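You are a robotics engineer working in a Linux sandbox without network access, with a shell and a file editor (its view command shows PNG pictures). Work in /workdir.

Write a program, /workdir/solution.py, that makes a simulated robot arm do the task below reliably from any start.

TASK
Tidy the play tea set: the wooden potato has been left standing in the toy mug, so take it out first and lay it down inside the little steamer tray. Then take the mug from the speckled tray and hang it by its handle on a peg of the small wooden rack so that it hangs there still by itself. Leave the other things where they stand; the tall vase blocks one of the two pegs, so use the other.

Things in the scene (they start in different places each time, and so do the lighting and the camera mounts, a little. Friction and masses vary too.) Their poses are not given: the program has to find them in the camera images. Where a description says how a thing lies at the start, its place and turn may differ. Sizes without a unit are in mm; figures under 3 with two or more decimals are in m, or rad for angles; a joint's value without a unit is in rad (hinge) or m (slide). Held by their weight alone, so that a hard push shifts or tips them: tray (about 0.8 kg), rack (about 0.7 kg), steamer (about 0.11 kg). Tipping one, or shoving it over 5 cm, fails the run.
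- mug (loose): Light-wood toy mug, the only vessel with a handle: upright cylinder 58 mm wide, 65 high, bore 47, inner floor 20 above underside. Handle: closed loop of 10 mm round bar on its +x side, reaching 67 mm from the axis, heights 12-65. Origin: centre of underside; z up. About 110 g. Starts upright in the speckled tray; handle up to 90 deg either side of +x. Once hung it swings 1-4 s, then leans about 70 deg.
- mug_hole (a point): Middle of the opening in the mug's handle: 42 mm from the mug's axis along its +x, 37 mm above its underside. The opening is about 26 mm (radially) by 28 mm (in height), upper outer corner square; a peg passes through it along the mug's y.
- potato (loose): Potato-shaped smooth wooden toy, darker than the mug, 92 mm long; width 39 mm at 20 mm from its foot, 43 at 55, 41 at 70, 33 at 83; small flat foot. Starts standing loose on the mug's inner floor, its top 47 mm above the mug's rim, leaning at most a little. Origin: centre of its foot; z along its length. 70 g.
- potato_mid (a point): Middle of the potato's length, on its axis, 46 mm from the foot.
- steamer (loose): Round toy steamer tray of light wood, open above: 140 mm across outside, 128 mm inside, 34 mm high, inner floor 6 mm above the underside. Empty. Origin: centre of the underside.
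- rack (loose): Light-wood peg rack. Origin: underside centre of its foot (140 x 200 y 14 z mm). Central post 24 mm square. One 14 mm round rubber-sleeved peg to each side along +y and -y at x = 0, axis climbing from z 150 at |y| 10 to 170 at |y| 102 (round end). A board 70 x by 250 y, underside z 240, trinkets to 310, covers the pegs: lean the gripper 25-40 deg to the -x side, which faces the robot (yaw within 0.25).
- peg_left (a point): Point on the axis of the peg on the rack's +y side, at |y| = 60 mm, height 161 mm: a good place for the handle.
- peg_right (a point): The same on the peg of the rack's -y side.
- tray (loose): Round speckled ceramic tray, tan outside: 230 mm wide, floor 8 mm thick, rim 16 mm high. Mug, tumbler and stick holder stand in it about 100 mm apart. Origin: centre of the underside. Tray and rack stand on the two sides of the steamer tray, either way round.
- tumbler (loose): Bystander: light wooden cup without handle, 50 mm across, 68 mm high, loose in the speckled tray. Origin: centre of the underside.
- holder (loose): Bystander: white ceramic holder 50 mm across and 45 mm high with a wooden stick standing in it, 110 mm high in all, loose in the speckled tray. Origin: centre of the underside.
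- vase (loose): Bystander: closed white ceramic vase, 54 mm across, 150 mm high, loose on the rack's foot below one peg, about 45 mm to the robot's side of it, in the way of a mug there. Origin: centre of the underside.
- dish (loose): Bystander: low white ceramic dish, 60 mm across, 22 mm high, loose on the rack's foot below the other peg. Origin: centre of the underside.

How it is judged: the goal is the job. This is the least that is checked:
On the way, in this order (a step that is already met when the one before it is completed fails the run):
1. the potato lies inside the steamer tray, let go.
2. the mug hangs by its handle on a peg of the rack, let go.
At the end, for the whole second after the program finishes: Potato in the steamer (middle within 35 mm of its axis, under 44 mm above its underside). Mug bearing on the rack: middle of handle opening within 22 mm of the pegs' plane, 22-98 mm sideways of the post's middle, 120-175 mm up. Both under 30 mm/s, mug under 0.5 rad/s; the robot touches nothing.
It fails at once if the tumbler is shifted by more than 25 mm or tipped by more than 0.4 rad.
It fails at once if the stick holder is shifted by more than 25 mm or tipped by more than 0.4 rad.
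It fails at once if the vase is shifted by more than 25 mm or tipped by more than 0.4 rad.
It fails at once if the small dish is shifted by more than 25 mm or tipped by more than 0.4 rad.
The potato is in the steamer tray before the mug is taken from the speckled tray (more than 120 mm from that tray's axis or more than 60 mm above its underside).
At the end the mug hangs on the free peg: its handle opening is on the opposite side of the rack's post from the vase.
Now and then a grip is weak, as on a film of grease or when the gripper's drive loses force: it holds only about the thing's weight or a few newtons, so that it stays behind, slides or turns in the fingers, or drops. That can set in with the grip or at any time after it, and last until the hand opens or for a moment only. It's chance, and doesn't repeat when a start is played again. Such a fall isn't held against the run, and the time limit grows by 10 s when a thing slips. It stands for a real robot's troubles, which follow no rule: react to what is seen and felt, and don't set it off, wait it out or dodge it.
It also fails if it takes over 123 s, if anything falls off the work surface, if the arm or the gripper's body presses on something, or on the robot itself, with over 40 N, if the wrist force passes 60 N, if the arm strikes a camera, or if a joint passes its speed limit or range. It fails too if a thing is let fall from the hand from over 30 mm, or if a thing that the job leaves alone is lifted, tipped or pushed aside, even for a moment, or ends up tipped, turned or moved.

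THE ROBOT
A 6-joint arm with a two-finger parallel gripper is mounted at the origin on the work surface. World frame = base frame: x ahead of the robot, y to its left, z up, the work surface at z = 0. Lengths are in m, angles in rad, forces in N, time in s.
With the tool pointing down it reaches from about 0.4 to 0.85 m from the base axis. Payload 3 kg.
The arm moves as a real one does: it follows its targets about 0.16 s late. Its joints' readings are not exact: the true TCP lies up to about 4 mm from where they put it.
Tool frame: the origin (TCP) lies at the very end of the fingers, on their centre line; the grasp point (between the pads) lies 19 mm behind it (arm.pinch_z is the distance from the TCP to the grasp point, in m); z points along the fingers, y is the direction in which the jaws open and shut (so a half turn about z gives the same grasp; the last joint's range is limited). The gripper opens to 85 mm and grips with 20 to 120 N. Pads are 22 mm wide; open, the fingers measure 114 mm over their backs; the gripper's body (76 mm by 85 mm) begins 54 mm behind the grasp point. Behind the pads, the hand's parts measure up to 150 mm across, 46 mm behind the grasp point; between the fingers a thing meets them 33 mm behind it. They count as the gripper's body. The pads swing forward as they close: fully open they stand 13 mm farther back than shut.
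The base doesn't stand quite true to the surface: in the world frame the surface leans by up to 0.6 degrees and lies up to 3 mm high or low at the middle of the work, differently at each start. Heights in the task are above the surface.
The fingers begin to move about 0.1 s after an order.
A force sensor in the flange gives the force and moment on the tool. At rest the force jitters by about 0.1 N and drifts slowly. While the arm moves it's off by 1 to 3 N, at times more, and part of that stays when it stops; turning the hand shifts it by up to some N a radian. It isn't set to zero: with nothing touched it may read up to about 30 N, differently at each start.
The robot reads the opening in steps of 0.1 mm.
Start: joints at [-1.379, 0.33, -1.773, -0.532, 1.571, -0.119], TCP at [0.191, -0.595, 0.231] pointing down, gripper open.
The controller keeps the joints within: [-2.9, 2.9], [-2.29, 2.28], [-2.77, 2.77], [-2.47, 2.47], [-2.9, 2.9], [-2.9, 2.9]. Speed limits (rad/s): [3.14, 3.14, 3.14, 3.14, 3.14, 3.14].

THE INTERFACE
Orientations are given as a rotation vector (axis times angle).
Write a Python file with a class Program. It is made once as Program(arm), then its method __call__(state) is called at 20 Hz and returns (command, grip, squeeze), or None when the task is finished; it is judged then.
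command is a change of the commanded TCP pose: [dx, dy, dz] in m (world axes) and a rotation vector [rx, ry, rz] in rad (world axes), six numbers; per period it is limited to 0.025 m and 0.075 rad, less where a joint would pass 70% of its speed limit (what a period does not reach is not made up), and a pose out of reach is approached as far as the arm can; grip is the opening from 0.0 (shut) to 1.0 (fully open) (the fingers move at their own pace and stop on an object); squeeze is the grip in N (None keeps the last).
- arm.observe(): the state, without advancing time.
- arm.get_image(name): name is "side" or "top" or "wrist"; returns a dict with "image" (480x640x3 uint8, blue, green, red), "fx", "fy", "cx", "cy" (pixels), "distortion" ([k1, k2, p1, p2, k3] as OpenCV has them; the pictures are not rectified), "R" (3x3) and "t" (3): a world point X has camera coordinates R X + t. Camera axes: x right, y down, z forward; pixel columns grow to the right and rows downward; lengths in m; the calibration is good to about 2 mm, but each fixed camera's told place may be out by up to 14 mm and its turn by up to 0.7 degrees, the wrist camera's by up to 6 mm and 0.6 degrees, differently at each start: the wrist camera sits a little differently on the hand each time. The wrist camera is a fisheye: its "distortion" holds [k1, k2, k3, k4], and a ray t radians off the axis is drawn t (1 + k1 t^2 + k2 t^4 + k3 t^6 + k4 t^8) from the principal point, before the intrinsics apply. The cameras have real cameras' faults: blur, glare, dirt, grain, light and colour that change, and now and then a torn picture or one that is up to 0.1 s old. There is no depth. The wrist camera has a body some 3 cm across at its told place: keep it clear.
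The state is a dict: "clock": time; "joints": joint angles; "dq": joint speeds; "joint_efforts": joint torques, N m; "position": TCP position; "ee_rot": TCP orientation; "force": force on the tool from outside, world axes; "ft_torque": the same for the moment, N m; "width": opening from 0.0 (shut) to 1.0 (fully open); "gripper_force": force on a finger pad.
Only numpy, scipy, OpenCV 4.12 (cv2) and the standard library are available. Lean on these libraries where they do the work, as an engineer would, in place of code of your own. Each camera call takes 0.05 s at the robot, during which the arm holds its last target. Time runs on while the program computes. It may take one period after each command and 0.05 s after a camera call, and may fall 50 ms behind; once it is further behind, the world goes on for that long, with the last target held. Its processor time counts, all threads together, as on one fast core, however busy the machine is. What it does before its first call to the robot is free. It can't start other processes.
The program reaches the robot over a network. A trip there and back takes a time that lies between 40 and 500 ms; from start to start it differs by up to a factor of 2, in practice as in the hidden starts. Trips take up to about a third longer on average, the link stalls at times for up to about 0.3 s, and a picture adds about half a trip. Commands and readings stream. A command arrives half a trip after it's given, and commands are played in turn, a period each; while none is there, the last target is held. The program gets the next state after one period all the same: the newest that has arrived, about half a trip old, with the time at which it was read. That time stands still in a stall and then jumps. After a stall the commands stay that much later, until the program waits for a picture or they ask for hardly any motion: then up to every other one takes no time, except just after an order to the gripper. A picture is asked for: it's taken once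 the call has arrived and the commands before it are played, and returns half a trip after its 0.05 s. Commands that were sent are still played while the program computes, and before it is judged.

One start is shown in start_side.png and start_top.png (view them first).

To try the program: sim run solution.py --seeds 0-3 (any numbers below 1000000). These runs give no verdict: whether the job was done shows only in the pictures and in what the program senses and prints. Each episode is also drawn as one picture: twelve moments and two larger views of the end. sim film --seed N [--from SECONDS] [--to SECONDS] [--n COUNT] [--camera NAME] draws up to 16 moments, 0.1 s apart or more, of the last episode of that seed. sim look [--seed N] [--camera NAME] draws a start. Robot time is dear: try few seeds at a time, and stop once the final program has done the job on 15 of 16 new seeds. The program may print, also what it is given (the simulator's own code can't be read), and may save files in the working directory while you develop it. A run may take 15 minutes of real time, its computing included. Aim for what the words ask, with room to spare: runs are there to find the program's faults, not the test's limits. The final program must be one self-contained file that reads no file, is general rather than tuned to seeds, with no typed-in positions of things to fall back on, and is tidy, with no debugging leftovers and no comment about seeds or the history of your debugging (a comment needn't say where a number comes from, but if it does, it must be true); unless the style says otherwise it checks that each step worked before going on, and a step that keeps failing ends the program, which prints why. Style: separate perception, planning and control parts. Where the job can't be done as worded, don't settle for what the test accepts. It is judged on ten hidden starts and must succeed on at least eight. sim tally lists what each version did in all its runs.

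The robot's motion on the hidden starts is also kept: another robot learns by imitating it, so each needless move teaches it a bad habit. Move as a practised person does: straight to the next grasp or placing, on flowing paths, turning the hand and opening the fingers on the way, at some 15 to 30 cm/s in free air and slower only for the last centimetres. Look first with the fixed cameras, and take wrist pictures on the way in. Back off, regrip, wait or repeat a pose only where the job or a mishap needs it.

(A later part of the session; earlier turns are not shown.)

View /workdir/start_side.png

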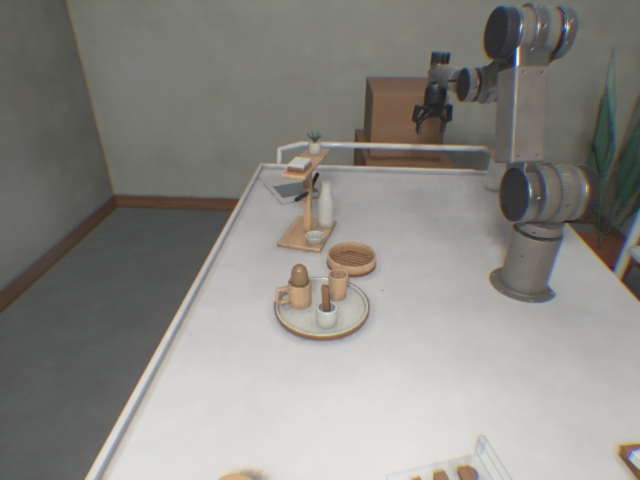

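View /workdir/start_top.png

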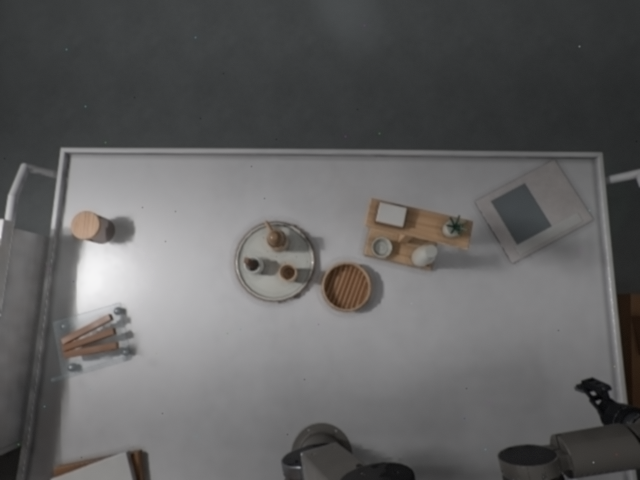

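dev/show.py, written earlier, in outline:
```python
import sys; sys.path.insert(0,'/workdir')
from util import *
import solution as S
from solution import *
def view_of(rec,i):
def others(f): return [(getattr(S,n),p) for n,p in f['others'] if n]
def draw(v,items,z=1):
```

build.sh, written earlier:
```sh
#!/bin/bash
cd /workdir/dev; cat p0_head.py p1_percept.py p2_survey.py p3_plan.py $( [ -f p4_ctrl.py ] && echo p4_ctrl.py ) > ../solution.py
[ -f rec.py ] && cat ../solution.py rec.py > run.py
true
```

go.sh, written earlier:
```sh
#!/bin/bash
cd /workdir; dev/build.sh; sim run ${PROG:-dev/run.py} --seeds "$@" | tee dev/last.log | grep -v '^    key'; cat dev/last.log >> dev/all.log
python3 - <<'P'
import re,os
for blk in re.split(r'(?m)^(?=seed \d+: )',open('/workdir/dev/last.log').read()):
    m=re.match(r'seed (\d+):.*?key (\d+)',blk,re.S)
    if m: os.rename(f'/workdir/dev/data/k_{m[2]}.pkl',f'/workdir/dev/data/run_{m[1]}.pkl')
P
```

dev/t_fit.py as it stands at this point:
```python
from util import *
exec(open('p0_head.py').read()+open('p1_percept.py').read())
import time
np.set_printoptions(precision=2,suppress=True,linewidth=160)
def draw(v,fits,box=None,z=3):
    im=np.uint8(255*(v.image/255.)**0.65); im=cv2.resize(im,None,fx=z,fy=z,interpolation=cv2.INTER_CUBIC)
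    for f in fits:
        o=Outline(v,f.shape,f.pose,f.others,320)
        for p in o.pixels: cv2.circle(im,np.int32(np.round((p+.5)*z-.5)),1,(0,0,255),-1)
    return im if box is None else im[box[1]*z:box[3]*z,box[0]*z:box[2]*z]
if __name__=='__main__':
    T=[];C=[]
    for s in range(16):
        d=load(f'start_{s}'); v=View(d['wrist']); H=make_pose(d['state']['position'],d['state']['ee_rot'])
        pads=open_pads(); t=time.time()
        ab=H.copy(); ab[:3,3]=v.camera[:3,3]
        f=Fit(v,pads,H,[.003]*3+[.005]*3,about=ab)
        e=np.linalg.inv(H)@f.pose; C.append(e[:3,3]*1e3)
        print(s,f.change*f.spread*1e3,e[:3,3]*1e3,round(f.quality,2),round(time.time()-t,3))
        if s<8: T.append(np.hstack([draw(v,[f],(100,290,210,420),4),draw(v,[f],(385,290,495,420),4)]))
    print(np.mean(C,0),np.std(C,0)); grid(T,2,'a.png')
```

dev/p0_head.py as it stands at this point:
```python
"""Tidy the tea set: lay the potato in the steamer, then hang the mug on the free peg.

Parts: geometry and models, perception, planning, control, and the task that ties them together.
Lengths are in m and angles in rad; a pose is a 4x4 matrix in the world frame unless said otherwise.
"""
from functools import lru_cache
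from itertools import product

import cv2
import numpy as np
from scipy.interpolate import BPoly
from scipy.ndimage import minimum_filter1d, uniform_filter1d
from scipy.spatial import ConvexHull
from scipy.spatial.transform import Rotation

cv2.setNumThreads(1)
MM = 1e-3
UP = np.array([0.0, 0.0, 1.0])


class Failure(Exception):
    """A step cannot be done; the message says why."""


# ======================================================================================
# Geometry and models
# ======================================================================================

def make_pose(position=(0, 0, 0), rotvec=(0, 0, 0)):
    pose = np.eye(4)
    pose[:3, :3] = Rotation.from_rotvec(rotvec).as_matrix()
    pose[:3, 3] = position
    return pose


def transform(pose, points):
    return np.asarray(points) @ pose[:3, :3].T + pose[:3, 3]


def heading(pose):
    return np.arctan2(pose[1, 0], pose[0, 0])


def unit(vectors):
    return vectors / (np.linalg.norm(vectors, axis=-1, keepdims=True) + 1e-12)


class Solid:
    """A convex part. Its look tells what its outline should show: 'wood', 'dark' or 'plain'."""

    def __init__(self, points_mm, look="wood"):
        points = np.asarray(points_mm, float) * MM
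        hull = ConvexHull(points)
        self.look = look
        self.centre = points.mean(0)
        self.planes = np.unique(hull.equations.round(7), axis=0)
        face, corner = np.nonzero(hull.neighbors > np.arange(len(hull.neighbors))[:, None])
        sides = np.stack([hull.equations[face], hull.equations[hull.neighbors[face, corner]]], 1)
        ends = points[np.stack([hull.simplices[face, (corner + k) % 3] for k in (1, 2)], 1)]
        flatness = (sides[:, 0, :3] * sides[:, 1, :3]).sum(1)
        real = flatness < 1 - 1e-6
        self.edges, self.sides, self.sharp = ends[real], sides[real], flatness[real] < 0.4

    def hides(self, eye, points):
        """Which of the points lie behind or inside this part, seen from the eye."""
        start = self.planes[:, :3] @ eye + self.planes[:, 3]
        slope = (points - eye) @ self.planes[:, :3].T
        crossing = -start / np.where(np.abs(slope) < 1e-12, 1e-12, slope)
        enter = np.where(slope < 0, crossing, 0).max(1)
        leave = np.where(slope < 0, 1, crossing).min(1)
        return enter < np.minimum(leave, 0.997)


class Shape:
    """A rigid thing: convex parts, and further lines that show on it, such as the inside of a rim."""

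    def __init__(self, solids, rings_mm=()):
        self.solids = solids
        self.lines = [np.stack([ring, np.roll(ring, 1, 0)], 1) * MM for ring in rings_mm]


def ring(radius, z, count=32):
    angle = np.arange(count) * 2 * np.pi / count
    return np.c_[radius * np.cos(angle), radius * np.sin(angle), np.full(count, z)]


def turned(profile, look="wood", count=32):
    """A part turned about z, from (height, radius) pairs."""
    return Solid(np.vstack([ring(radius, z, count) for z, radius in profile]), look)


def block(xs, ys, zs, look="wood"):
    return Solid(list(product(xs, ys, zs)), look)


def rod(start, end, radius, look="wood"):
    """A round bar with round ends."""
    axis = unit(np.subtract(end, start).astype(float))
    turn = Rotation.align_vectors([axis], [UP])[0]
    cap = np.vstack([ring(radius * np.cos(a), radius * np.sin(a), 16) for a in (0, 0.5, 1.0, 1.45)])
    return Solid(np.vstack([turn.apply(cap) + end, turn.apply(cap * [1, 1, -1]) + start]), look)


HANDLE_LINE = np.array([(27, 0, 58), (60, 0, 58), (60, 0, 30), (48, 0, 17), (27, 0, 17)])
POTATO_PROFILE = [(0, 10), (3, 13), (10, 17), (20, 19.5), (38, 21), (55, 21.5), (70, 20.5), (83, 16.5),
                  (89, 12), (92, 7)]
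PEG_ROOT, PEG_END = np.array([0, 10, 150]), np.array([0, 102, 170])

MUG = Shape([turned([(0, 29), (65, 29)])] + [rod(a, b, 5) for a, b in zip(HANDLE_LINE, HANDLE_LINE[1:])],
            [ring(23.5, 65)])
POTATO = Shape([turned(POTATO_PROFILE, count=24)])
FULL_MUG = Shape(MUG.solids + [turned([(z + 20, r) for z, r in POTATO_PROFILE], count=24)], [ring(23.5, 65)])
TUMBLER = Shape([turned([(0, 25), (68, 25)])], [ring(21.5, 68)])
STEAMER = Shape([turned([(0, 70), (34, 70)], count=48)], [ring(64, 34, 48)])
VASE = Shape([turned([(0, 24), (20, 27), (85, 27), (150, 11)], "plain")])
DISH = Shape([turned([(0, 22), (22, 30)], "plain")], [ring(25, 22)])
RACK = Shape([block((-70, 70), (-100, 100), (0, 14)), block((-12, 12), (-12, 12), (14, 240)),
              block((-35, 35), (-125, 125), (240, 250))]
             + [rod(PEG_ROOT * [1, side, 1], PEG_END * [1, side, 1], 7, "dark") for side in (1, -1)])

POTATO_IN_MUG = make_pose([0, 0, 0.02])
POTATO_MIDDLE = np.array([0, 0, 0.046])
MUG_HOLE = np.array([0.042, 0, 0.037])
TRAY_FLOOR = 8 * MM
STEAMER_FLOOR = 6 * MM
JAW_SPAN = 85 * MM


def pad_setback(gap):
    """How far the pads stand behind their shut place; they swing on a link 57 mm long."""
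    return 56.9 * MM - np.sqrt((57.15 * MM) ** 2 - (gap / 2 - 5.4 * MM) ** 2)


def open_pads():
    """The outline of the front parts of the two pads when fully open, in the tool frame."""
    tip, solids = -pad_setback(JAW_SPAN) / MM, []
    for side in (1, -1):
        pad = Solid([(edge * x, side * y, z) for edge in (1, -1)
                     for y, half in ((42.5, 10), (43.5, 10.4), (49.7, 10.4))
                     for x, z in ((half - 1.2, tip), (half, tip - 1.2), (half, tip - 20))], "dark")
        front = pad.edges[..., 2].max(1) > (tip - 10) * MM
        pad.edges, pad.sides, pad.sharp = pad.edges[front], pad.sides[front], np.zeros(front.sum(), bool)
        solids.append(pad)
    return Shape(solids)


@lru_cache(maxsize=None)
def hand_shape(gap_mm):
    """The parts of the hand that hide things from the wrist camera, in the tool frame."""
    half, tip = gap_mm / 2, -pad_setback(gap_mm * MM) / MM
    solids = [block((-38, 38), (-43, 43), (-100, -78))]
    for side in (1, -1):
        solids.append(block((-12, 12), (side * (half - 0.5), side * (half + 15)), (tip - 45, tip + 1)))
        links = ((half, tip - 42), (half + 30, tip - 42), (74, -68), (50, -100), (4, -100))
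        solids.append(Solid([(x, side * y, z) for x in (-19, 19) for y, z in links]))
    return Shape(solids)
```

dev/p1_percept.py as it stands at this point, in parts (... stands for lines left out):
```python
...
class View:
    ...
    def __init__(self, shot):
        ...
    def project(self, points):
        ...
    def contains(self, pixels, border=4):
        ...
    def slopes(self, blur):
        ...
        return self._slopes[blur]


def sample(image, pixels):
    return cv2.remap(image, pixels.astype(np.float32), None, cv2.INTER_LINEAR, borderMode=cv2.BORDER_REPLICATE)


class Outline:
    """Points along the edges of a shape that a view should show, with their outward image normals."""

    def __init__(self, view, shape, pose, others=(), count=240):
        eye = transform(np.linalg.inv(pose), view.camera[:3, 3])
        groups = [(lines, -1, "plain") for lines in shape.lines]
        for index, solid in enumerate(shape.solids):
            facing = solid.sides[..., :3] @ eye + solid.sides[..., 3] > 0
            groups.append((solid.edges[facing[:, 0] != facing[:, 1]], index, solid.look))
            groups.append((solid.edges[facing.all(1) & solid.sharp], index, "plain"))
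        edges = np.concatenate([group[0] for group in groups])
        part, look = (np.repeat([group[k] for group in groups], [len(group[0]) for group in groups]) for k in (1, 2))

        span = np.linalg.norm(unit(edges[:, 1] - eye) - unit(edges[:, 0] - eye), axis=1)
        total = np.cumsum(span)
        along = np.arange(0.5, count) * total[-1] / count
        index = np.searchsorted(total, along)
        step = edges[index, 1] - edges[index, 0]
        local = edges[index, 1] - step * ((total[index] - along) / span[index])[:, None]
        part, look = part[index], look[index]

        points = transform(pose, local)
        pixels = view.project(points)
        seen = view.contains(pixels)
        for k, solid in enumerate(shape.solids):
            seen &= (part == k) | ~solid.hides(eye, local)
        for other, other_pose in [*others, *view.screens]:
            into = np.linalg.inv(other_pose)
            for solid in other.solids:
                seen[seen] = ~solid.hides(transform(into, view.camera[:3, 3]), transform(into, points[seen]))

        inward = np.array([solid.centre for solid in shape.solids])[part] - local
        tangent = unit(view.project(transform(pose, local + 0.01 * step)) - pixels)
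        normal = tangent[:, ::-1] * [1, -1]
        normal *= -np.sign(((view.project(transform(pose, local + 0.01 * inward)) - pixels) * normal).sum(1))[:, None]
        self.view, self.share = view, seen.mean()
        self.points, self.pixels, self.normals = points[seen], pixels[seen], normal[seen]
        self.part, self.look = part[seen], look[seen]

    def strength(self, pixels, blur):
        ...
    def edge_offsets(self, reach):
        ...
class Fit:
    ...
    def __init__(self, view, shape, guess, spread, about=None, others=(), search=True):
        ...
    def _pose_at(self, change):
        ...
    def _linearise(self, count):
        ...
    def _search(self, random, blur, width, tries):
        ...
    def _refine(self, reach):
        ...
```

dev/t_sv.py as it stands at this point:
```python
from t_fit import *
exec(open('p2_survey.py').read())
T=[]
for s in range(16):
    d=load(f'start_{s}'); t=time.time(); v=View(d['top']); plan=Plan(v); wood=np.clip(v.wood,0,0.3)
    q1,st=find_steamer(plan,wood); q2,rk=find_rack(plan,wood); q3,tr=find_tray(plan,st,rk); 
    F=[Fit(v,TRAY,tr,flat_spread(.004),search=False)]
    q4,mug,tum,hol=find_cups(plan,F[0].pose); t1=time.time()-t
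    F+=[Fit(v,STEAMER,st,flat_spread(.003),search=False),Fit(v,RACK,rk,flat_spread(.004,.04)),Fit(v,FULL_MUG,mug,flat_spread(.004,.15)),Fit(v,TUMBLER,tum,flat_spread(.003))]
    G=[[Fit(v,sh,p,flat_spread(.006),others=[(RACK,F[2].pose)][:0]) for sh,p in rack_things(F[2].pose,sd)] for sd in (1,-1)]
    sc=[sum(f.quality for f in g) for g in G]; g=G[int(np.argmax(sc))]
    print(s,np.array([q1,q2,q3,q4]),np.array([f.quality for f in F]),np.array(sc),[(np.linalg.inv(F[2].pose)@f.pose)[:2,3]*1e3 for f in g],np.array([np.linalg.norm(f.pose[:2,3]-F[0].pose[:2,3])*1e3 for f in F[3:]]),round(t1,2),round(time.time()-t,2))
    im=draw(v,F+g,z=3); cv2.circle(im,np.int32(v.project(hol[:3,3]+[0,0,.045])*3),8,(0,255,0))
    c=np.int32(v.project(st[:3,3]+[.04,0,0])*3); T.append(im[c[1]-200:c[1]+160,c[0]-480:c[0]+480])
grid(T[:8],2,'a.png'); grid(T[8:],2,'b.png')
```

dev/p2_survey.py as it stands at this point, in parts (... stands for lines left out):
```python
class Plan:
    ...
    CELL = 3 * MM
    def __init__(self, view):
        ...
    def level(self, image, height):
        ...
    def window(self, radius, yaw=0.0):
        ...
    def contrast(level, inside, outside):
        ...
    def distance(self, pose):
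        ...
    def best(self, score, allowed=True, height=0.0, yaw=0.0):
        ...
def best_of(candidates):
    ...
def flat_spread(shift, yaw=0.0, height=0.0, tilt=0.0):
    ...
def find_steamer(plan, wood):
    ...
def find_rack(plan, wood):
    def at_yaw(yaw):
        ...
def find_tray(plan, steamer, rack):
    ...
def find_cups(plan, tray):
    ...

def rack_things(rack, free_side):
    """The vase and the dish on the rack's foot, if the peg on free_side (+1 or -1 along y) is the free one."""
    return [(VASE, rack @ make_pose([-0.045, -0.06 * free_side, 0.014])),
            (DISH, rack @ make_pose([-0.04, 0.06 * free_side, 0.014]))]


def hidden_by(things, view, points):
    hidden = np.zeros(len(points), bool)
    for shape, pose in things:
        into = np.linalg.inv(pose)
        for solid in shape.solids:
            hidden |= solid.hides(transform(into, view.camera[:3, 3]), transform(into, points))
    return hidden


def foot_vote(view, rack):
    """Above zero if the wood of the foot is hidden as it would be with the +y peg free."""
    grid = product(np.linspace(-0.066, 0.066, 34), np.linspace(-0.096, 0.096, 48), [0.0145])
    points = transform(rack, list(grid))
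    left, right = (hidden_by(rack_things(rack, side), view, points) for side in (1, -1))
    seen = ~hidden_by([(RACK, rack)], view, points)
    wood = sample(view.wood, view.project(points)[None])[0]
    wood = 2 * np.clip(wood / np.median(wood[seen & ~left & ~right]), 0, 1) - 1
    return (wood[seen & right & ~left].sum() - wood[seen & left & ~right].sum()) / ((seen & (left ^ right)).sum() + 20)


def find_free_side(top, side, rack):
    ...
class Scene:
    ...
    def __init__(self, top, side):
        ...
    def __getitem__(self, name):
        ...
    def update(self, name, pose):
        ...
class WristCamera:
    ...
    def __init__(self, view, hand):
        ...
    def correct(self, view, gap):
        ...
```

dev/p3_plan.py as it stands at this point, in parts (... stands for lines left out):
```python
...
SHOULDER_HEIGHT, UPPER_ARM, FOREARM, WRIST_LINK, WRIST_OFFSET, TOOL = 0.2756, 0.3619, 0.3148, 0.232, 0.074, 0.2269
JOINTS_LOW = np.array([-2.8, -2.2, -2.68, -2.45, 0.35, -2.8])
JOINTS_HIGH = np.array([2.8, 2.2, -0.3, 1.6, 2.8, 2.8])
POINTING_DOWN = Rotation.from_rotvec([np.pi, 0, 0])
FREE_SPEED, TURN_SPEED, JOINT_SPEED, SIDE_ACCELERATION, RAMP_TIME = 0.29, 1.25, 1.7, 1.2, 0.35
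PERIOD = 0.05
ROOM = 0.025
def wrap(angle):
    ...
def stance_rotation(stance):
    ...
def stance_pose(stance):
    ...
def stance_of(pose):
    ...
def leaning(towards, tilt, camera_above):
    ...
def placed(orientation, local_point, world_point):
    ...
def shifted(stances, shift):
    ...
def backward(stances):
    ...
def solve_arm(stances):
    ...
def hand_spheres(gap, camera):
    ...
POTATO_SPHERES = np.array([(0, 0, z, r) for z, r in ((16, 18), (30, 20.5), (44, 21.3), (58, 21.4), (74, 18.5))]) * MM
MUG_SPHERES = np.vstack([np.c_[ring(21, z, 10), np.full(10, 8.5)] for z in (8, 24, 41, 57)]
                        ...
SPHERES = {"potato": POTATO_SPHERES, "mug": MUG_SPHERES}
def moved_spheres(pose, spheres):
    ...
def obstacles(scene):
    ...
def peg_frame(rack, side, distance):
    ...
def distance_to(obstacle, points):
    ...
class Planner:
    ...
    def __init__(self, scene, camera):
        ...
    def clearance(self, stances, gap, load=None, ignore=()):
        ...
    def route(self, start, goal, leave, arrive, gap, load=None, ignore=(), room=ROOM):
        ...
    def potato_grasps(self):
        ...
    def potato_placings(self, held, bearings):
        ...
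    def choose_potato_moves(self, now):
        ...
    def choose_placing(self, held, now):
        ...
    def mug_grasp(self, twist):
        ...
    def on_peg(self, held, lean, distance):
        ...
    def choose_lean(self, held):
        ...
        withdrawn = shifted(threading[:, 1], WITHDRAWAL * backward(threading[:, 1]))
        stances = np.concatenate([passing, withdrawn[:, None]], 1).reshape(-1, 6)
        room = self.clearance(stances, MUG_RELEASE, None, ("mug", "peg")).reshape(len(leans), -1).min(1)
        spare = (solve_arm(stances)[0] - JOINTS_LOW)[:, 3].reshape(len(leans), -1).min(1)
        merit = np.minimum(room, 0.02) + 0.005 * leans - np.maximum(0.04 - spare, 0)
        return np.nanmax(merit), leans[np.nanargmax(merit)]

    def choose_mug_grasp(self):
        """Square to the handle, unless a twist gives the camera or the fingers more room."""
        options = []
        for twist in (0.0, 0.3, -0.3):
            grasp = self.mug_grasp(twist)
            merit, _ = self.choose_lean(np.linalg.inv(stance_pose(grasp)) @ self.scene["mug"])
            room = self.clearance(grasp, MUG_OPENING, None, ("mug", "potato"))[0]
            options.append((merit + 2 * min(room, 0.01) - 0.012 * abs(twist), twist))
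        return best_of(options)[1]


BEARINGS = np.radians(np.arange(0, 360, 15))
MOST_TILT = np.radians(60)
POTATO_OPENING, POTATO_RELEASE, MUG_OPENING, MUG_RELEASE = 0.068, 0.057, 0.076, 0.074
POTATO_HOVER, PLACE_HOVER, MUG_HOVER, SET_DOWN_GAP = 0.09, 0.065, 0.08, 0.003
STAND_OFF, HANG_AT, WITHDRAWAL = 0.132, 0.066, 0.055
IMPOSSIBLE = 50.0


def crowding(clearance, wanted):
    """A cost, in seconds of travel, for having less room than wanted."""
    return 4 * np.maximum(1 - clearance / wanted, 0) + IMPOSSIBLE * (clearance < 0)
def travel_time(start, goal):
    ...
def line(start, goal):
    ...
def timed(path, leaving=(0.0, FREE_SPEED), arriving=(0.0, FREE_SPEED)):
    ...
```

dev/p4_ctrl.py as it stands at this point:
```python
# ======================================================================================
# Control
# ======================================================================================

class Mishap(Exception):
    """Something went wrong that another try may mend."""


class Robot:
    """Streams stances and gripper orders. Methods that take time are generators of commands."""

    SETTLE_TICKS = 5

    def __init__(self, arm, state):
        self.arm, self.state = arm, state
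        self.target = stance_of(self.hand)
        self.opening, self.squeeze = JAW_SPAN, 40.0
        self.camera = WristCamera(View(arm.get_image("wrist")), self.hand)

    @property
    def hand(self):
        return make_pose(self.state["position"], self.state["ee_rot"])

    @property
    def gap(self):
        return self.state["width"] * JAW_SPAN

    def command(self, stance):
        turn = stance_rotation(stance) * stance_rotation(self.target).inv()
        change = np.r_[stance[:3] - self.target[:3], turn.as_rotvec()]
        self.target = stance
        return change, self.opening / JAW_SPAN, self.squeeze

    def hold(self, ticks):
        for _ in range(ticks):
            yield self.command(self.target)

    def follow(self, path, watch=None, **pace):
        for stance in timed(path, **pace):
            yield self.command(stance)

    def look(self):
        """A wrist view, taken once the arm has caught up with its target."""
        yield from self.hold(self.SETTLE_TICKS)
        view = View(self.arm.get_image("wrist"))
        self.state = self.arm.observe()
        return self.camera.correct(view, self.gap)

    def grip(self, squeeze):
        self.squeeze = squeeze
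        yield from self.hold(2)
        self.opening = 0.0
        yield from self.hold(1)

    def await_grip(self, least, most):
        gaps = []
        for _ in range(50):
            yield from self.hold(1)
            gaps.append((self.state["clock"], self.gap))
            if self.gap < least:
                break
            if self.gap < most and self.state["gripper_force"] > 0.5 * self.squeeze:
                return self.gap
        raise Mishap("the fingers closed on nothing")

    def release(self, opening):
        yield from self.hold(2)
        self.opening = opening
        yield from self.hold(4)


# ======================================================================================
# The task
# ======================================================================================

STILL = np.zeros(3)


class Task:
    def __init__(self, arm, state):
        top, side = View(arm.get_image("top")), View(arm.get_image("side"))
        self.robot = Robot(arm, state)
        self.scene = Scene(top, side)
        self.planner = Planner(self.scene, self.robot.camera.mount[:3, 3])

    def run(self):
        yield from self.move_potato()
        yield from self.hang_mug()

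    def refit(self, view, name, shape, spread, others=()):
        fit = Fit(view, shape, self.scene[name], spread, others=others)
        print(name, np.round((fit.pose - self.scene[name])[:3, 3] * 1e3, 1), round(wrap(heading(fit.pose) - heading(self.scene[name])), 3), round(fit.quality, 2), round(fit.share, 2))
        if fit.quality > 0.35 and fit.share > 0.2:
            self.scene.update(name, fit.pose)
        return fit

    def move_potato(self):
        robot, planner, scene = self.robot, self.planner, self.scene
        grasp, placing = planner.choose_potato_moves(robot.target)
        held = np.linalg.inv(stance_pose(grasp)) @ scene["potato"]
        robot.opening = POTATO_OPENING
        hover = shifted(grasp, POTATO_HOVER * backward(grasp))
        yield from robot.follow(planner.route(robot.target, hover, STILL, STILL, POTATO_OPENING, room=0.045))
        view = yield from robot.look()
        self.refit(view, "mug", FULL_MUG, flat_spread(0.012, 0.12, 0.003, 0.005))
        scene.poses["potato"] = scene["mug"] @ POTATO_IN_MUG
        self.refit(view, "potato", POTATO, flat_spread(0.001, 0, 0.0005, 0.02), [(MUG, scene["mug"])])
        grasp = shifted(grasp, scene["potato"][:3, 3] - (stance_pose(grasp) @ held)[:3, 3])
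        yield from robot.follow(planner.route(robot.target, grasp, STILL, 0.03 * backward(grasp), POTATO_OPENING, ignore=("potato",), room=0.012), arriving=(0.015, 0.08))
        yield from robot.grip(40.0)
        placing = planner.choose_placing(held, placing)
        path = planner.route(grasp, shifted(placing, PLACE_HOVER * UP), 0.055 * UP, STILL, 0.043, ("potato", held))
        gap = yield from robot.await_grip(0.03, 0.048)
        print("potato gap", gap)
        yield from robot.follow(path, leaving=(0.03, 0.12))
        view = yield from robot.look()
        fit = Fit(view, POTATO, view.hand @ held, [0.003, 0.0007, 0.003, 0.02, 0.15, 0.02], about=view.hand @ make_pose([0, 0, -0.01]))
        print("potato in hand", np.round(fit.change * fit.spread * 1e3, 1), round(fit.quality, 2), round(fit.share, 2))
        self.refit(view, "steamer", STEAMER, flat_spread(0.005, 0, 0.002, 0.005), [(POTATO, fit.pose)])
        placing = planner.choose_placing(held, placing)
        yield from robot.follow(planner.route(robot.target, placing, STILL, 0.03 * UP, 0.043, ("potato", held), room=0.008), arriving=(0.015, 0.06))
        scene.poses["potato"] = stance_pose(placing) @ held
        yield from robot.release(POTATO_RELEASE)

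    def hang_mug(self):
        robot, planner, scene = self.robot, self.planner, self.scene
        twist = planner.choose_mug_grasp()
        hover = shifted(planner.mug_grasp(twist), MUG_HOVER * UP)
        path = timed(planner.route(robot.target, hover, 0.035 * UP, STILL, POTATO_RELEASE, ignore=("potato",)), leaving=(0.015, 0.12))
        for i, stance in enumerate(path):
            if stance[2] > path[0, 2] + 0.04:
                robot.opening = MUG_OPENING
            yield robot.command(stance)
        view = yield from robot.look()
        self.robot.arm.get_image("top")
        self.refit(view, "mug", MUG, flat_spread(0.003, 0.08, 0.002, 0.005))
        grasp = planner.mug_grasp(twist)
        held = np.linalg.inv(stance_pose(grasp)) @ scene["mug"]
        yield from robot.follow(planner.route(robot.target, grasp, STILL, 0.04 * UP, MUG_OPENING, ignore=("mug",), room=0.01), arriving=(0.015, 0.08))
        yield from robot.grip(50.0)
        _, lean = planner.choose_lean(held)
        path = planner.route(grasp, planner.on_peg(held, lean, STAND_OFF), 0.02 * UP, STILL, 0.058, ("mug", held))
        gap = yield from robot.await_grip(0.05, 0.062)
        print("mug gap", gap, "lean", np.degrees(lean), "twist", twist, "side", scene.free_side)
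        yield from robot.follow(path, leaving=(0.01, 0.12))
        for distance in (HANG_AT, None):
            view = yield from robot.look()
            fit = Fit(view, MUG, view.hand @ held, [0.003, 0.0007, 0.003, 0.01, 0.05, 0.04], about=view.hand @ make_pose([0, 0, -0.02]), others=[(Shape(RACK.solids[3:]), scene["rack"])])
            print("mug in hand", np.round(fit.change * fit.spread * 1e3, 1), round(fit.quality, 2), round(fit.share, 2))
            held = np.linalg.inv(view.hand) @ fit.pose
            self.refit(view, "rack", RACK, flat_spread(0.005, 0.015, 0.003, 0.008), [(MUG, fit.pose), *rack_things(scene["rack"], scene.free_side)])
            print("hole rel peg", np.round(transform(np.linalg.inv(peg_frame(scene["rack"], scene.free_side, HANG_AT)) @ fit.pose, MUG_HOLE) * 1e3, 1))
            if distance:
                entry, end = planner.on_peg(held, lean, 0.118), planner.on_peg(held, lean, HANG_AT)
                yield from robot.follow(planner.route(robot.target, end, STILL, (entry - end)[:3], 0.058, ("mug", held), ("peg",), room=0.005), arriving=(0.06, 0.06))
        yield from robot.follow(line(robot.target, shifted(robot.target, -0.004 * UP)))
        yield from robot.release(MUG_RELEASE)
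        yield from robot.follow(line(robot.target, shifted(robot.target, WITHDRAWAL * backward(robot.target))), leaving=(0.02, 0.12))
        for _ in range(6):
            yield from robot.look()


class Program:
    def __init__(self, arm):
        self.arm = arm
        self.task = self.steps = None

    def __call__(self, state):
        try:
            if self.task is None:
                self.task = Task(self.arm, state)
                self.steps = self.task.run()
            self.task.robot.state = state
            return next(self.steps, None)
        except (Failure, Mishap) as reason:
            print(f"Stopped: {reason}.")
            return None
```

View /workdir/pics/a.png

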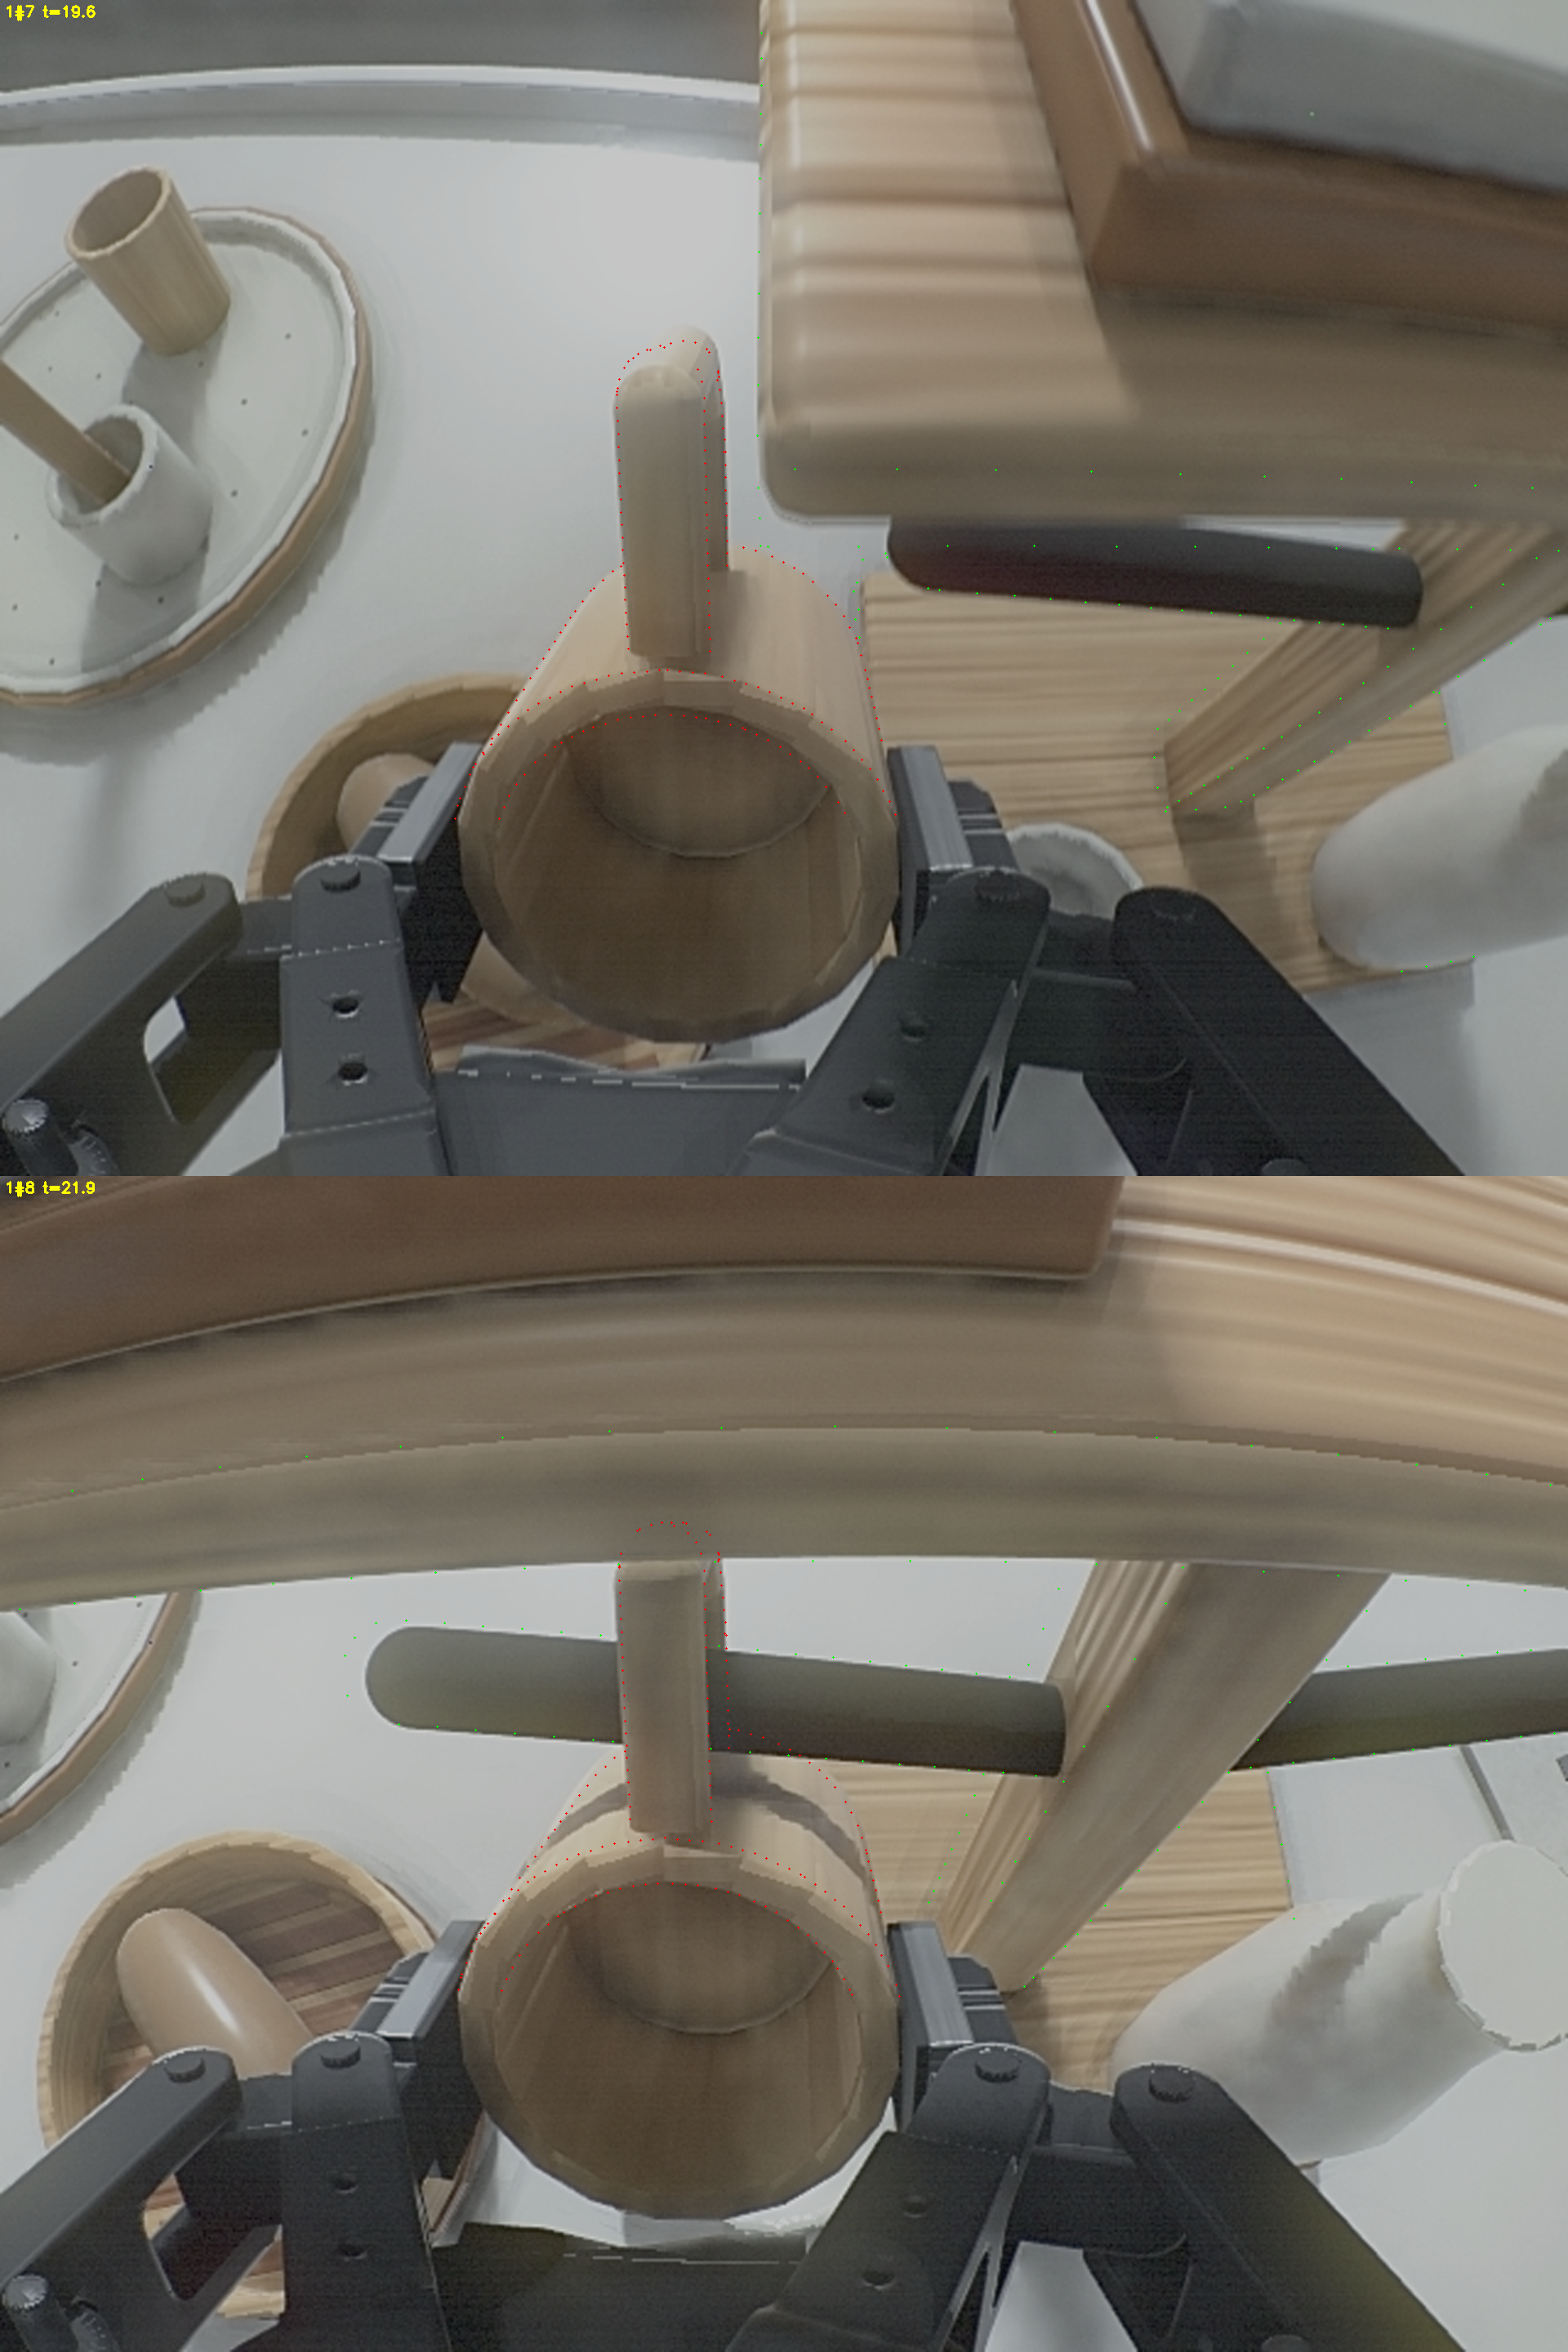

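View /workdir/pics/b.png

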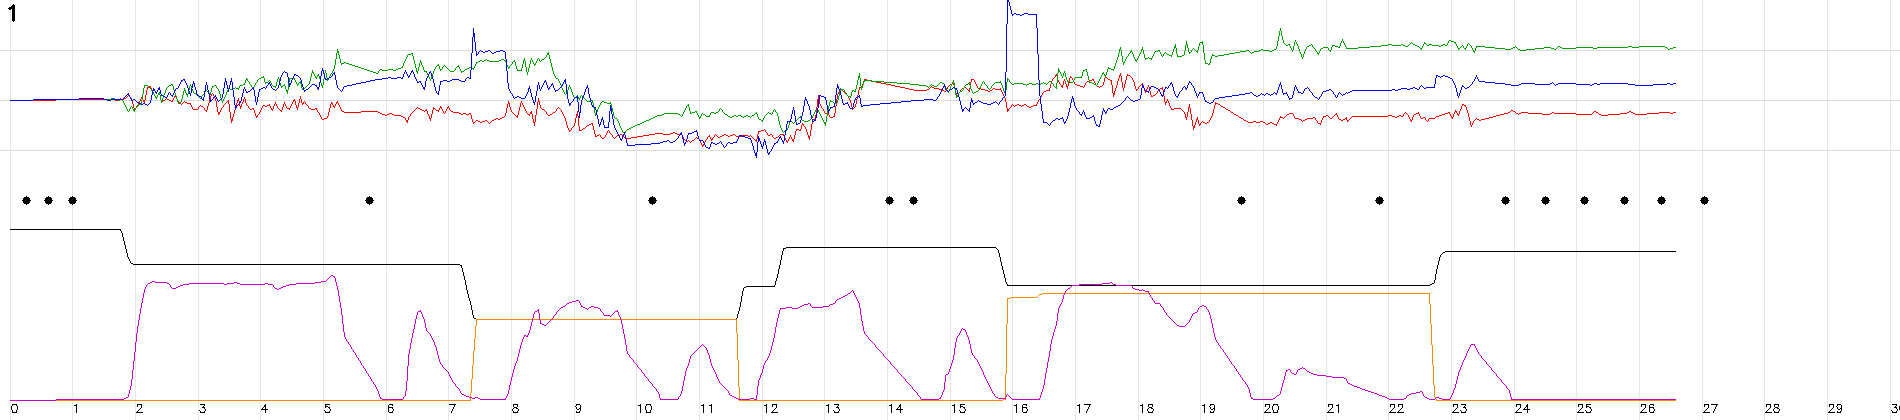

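```bash
cd /workdir/dev; python3 - <<'E'
s=open('p0_head.py').read()
s=s.replace('''def block(xs, ys, zs, look="wood"):
    return Solid(list(product(xs, ys, zs)), look)
''','''def block(xs, ys, zs, rounding=0.0):
    """A box from three ranges, its edges rounded if asked."""
    corners = np.array(list(product(xs, ys, zs)), float)
    outward = np.sign(corners - corners.mean(0))
    bulges = unit(np.array(list(product((0, 1), repeat=3))[1:], float)) - 1
    return Solid(np.unique((corners + rounding * outward * bulges[:, None]).reshape(-1, 3), axis=0))
''')
s=s.replace("block((-70, 70), (-100, 100), (0, 14)), block((-12, 12), (-12, 12), (14, 240)),","block((-70, 70), (-100, 100), (0, 14), 2), block((-12, 12), (-12, 12), (12, 242), 2),").replace("(-125, 125), (240, 250))]","(-125, 125), (240, 250), 2)]")
s=s.replace("solids = [block((-38, 38), (-43, 43), (-100, -78))]","solids = [Solid([(edge * x, y, z) for edge in (1, -1) for y in (-43, 43) for x, z in ((16, -75), (36, -102))])]")
open('p0_head.py','w').write(s)
s=open('p1_percept.py').read()
a=s.index("        span = np.linalg.norm(unit(edges"); b=s.index("        inward = np.array")
s=s[:a]+'''        density = np.where(look == "dark", 2.5, 1)
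        total = np.cumsum(density * np.linalg.norm(unit(edges[:, 1] - eye) - unit(edges[:, 0] - eye), axis=1))
        along = np.interp(np.arange(0.5, 6 * count) * total[-1] / (6 * count), np.r_[0, total], np.arange(len(total) + 1))
        index = along.astype(int)
        step = edges[index, 1] - edges[index, 0]
        local = edges[index, 0] + step * (along - index)[:, None]
        points = transform(pose, local)
        pixels = view.project(points)
        framed = np.flatnonzero(view.contains(pixels))
        pick = framed[::max(1, round(len(framed) / count))]
        step, local, points, pixels, part, look = (step[pick], local[pick], points[pick], pixels[pick],
                                                   part[index[pick]], look[index[pick]])
        seen = ~hidden_by([*others, *view.screens], view.camera[:3, 3], points)
        for k, solid in enumerate(shape.solids):
            seen &= (part == k) | ~solid.hides(eye, local)

'''+s[b:]
s=s.replace("self.view, self.share = view, seen.mean()","self.view, self.share = view, seen.sum() / max(len(seen), 1) * len(framed) / len(along)")
s=s.replace('''class Outline:''','''def hidden_by(things, eye, points):
    """Which points are hidden from the eye by any of the things, given as (shape, pose)."""
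    hidden = np.zeros(len(points), bool)
    for shape, pose in things:
        into = np.linalg.inv(pose)
        for solid in shape.solids:
            hidden |= solid.hides(transform(into, eye), transform(into, points))
    return hidden


class Outline:''')
open('p1_percept.py','w').write(s)
s=open('p2_survey.py').read()
a=s.index("def hidden_by"); b=s.index("def foot_vote"); s=s[:a]+s[b:]
s=s.replace("    points = transform(rack, list(grid))\n","    points, eye = transform(rack, list(grid)), view.camera[:3, 3]\n").replace("side), view, points)","side), eye, points)").replace("rack)], view, points)","rack)], eye, points)")
open('p2_survey.py','w').write(s)
s=open('p3_plan.py').read()
s=s.replace('''    def choose_mug_grasp(self):''','''    def choose_peg_look(self, held, lean, start):
        """A stance on the way in from which the wrist camera sees the peg past the board."""
        rack, side = self.scene["rack"], self.scene.free_side
        entry = self.on_peg(held, lean, STAND_OFF)
        peg = np.array([peg_frame(rack, side, distance)[:3, 3] for distance in np.linspace(0.05, 0.105, 8)])
        stances, costs = [], []
        for distance, back, less in product((0.13, 0.15, 0.17), (0, 0.025, 0.05, 0.075), (0, 0.12, 0.24)):
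            stances.append(shifted(self.on_peg(held, lean - less, distance), -back * rack[:3, 0]))
            eye = transform(stance_pose(stances[-1]), self.camera)
            costs.append(hidden_by([(BOARD, rack)], eye + 0.012 * rack[:3, 0], peg).mean())
        stances = np.array(stances)
        costs += travel_time(start, stances) + travel_time(stances, entry)
        costs += crowding(self.clearance(stances, MUG_WIDTH, ("mug", held)), 0.028)
        return stances[np.argmin(costs)]

    def choose_mug_grasp(self):''')
s=s.replace("STAND_OFF, HANG_AT, WITHDRAWAL = 0.132,","STAND_OFF, HANG_AT, WITHDRAWAL = 0.12,")
open('p3_plan.py','w').write(s)
s=open('p0_head.py').read()
s=s.replace("\nPOTATO_IN_MUG","BOARD, PEGS = Shape(RACK.solids[2:3]), Shape(RACK.solids[3:])\n\nMUG_WIDTH, POTATO_WIDTH = 58 * MM, 43 * MM\nPOTATO_IN_MUG")
open('p0_head.py','w').write(s)
s=open('p4_ctrl.py').read()
s=s.replace("planner.on_peg(held, lean, STAND_OFF), 0.02","planner.choose_peg_look(held, lean, grasp), 0.02").replace("others=[(Shape(RACK.solids[3:]), scene","others=[(RACK, scene").replace("planner.on_peg(held, lean, 0.118)","planner.on_peg(held, lean, STAND_OFF)").replace("fit.share > 0.2","fit.share > 0.15").replace("range(6):\n            yield from robot.look()","range(4):\n            yield from robot.look()").replace("SETTLE_TICKS = 5","SETTLE_TICKS = 6")
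open('p4_ctrl.py','w').write(s)
E
./build.sh; cat > t_mask.py <<'E'
from show import *
rec=load('run_1'); T=[]
for i in (2,3,4,7):
    v=view_of(rec,i); im=np.uint8(255*(v.image/255.)**0.6); sh,p=v.screens[0]; v.screens=[]
    for q in Outline(v,sh,p,(),2000).pixels: cv2.circle(im,np.int32(q),0,(0,0,255),-1)
    T.append(im[240:])
grid(T,2,'a.png')
for n,x,st,i in rec['shots'][3:]:
    if n=='wrist':
        v=rec['cam'].correct(View(x),.05); print(round(st['clock'],2),(v.hand[:3,3]-rec['log'][i-1][1][:3])*1e3,(st['position']-rec['log'][i-1][1][:3])*1e3)
E
python3 t_mask.py; ./go.sh 0,4,7
```

View /workdir/pics/a.png

```text
5.73 [ 0.51 -1.51  2.96] [ 0.4  -0.72  1.67]
10.25 [-0.33 -0.    1.83] [-0.07 -0.06  1.1 ]
14.04 [ 0.75 -3.44  2.42] [ 0.59 -1.6   1.43]
19.65 [-2.07 -0.98 -0.17] [-0.71 -0.75  0.27]
21.85 [ 0.13 -0.1   0.7 ] [ 0.16 -0.18  0.59]
23.86 [ 0.95 -0.66  0.46] [ 0.44 -0.41  0.65]
24.51 [ 0.17 -0.2   0.61] [ 0.15 -0.2   0.59]
25.12 [ 0.15 -0.18  0.58] [ 0.16 -0.18  0.61]
25.76 [ 0.15 -0.18  0.58] [ 0.14 -0.2   0.58]
26.35 [ 0.15 -0.18  0.58] [ 0.16 -0.17  0.6 ]
27.03 [ 0.15 -0.18  0.58] [ 0.14 -0.18  0.55]
seed 0: ran (29.6 s, 0.87 s of it while the program computed)
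  peaks (forces smoothed over 0.04 s; joint_speed as a share of its limit): {'wrist_N': 9.06, 'joint_speed': 0.57}
  printed:
    [5.0] mug [-11.9  -6.8  -1.9] -0.212 0.54 0.65
    [5.0] potato [ 0.  -0.5 -0. ] -0.0 0.86 0.53
    [7.3] potato gap 0.04044467213114754
    [9.7] potato in hand [   4.5   -0.8    1.4    6.8 -205.4   -9. ] 0.48 0.89
    [9.7] steamer [7.5 7.3 1.8] -0.0 0.56 0.54
    [13.3] mug [ 3.8  2.4 -1.4] 0.117 0.53 0.82
    [16.1] mug gap 0.05737500000000001 lean 40.0 twist 0.0 side 1
    [20.0] mug in hand [  1.   -0.1  -1.6   5.3 -21.1   6.3] 0.49 0.7
    [20.0] rack [ 3.2 -2.6  0.4] 0.01 0.62 0.43
    [20.0] hole rel peg [-31.4  87.7   0.9]
    [22.6] mug in hand [ 0.3 -0.1 -0.1  1.4  9.7  8. ] 0.49 0.62
    [22.6] rack [-2.8  2.6  2.2] 0.009 0.83 0.4
    [22.6] hole rel peg [ 3.  -2.4  0. ]
seed 4: stopped at 16.45 s: the arm or the gripper's body pressed on something with over 40 N (gripper body/arm wrist3 on potato_c1) (16.45 s, 0.82 s of it while the program computed)
  peaks (forces smoothed over 0.04 s; joint_speed as a share of its limit): {'wrist_N': 41.42, 'joint_speed': 0.57}
  printed:
    [4.6] mug [13.5 -9.3 -1. ] 0.008 0.7 0.68
    [4.6] potato [-0.1 -0.1 -0. ] -0.0 0.63 0.61
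    [7.2] potato gap 0.04057903981264637
    [9.8] potato in hand [ -3.3  -0.   -1.4  -0.4 111.1  -0.3] 0.06 0.25
    [9.8] steamer [0.3 6.7 1.6] -0.0 0.61 1.0
    [13.6] mug [-1.1 -0.  -0.5] 0.011 0.6 0.82
seed 7: ran (30.79 s, 0.82 s of it while the program computed)
  peaks (forces smoothed over 0.04 s; joint_speed as a share of its limit): {'wrist_N': 9.4, 'joint_speed': 0.59}
  printed:
    [6.1] mug [ 7.2  7.9 -0.5] 0.116 0.67 0.66
    [6.1] potato [-0.3  0.1  0.1] -0.0 0.8 0.55
    [8.6] potato gap 0.04057903981264637
    [11.3] potato in hand [  2.5  -1.7  -1.6  -7.5 -70.2   0.2] 0.6 0.88
    [11.3] steamer [-5.  -7.6 -2.1] 0.0 0.82 0.22
    [15.4] mug [ 5.6 -3.6 -0.4] -0.012 0.72 0.8
    [18.3] mug gap 0.0554938524590164 lean 37.0 twist 0.3 side 1
    [20.8] mug in hand [  0.9  -0.2  -1.8  -1.6 -18.6   0.3] 0.63 0.66
    [20.8] rack [ -4.6 -11.3  -1.9] 0.003 0.82 0.43
    [20.8] hole rel peg [-47.3 118.    1.8]
    [23.5] mug in hand [ 0.2  0.  -0.3 -0.7  3.  -4.2] 0.59 0.55
    [23.5] rack [-2.   1.3 -0.4] -0.002 0.91 0.35
    [23.5] hole rel peg [ 1.2 -1.1  2. ]
seed 0 drawn, picture: /workdir/pics/film_23_0.png
seed 4 drawn, picture: /workdir/pics/film_23_4.png
seed 7 drawn, picture: /workdir/pics/film_23_7.png
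3 run
```

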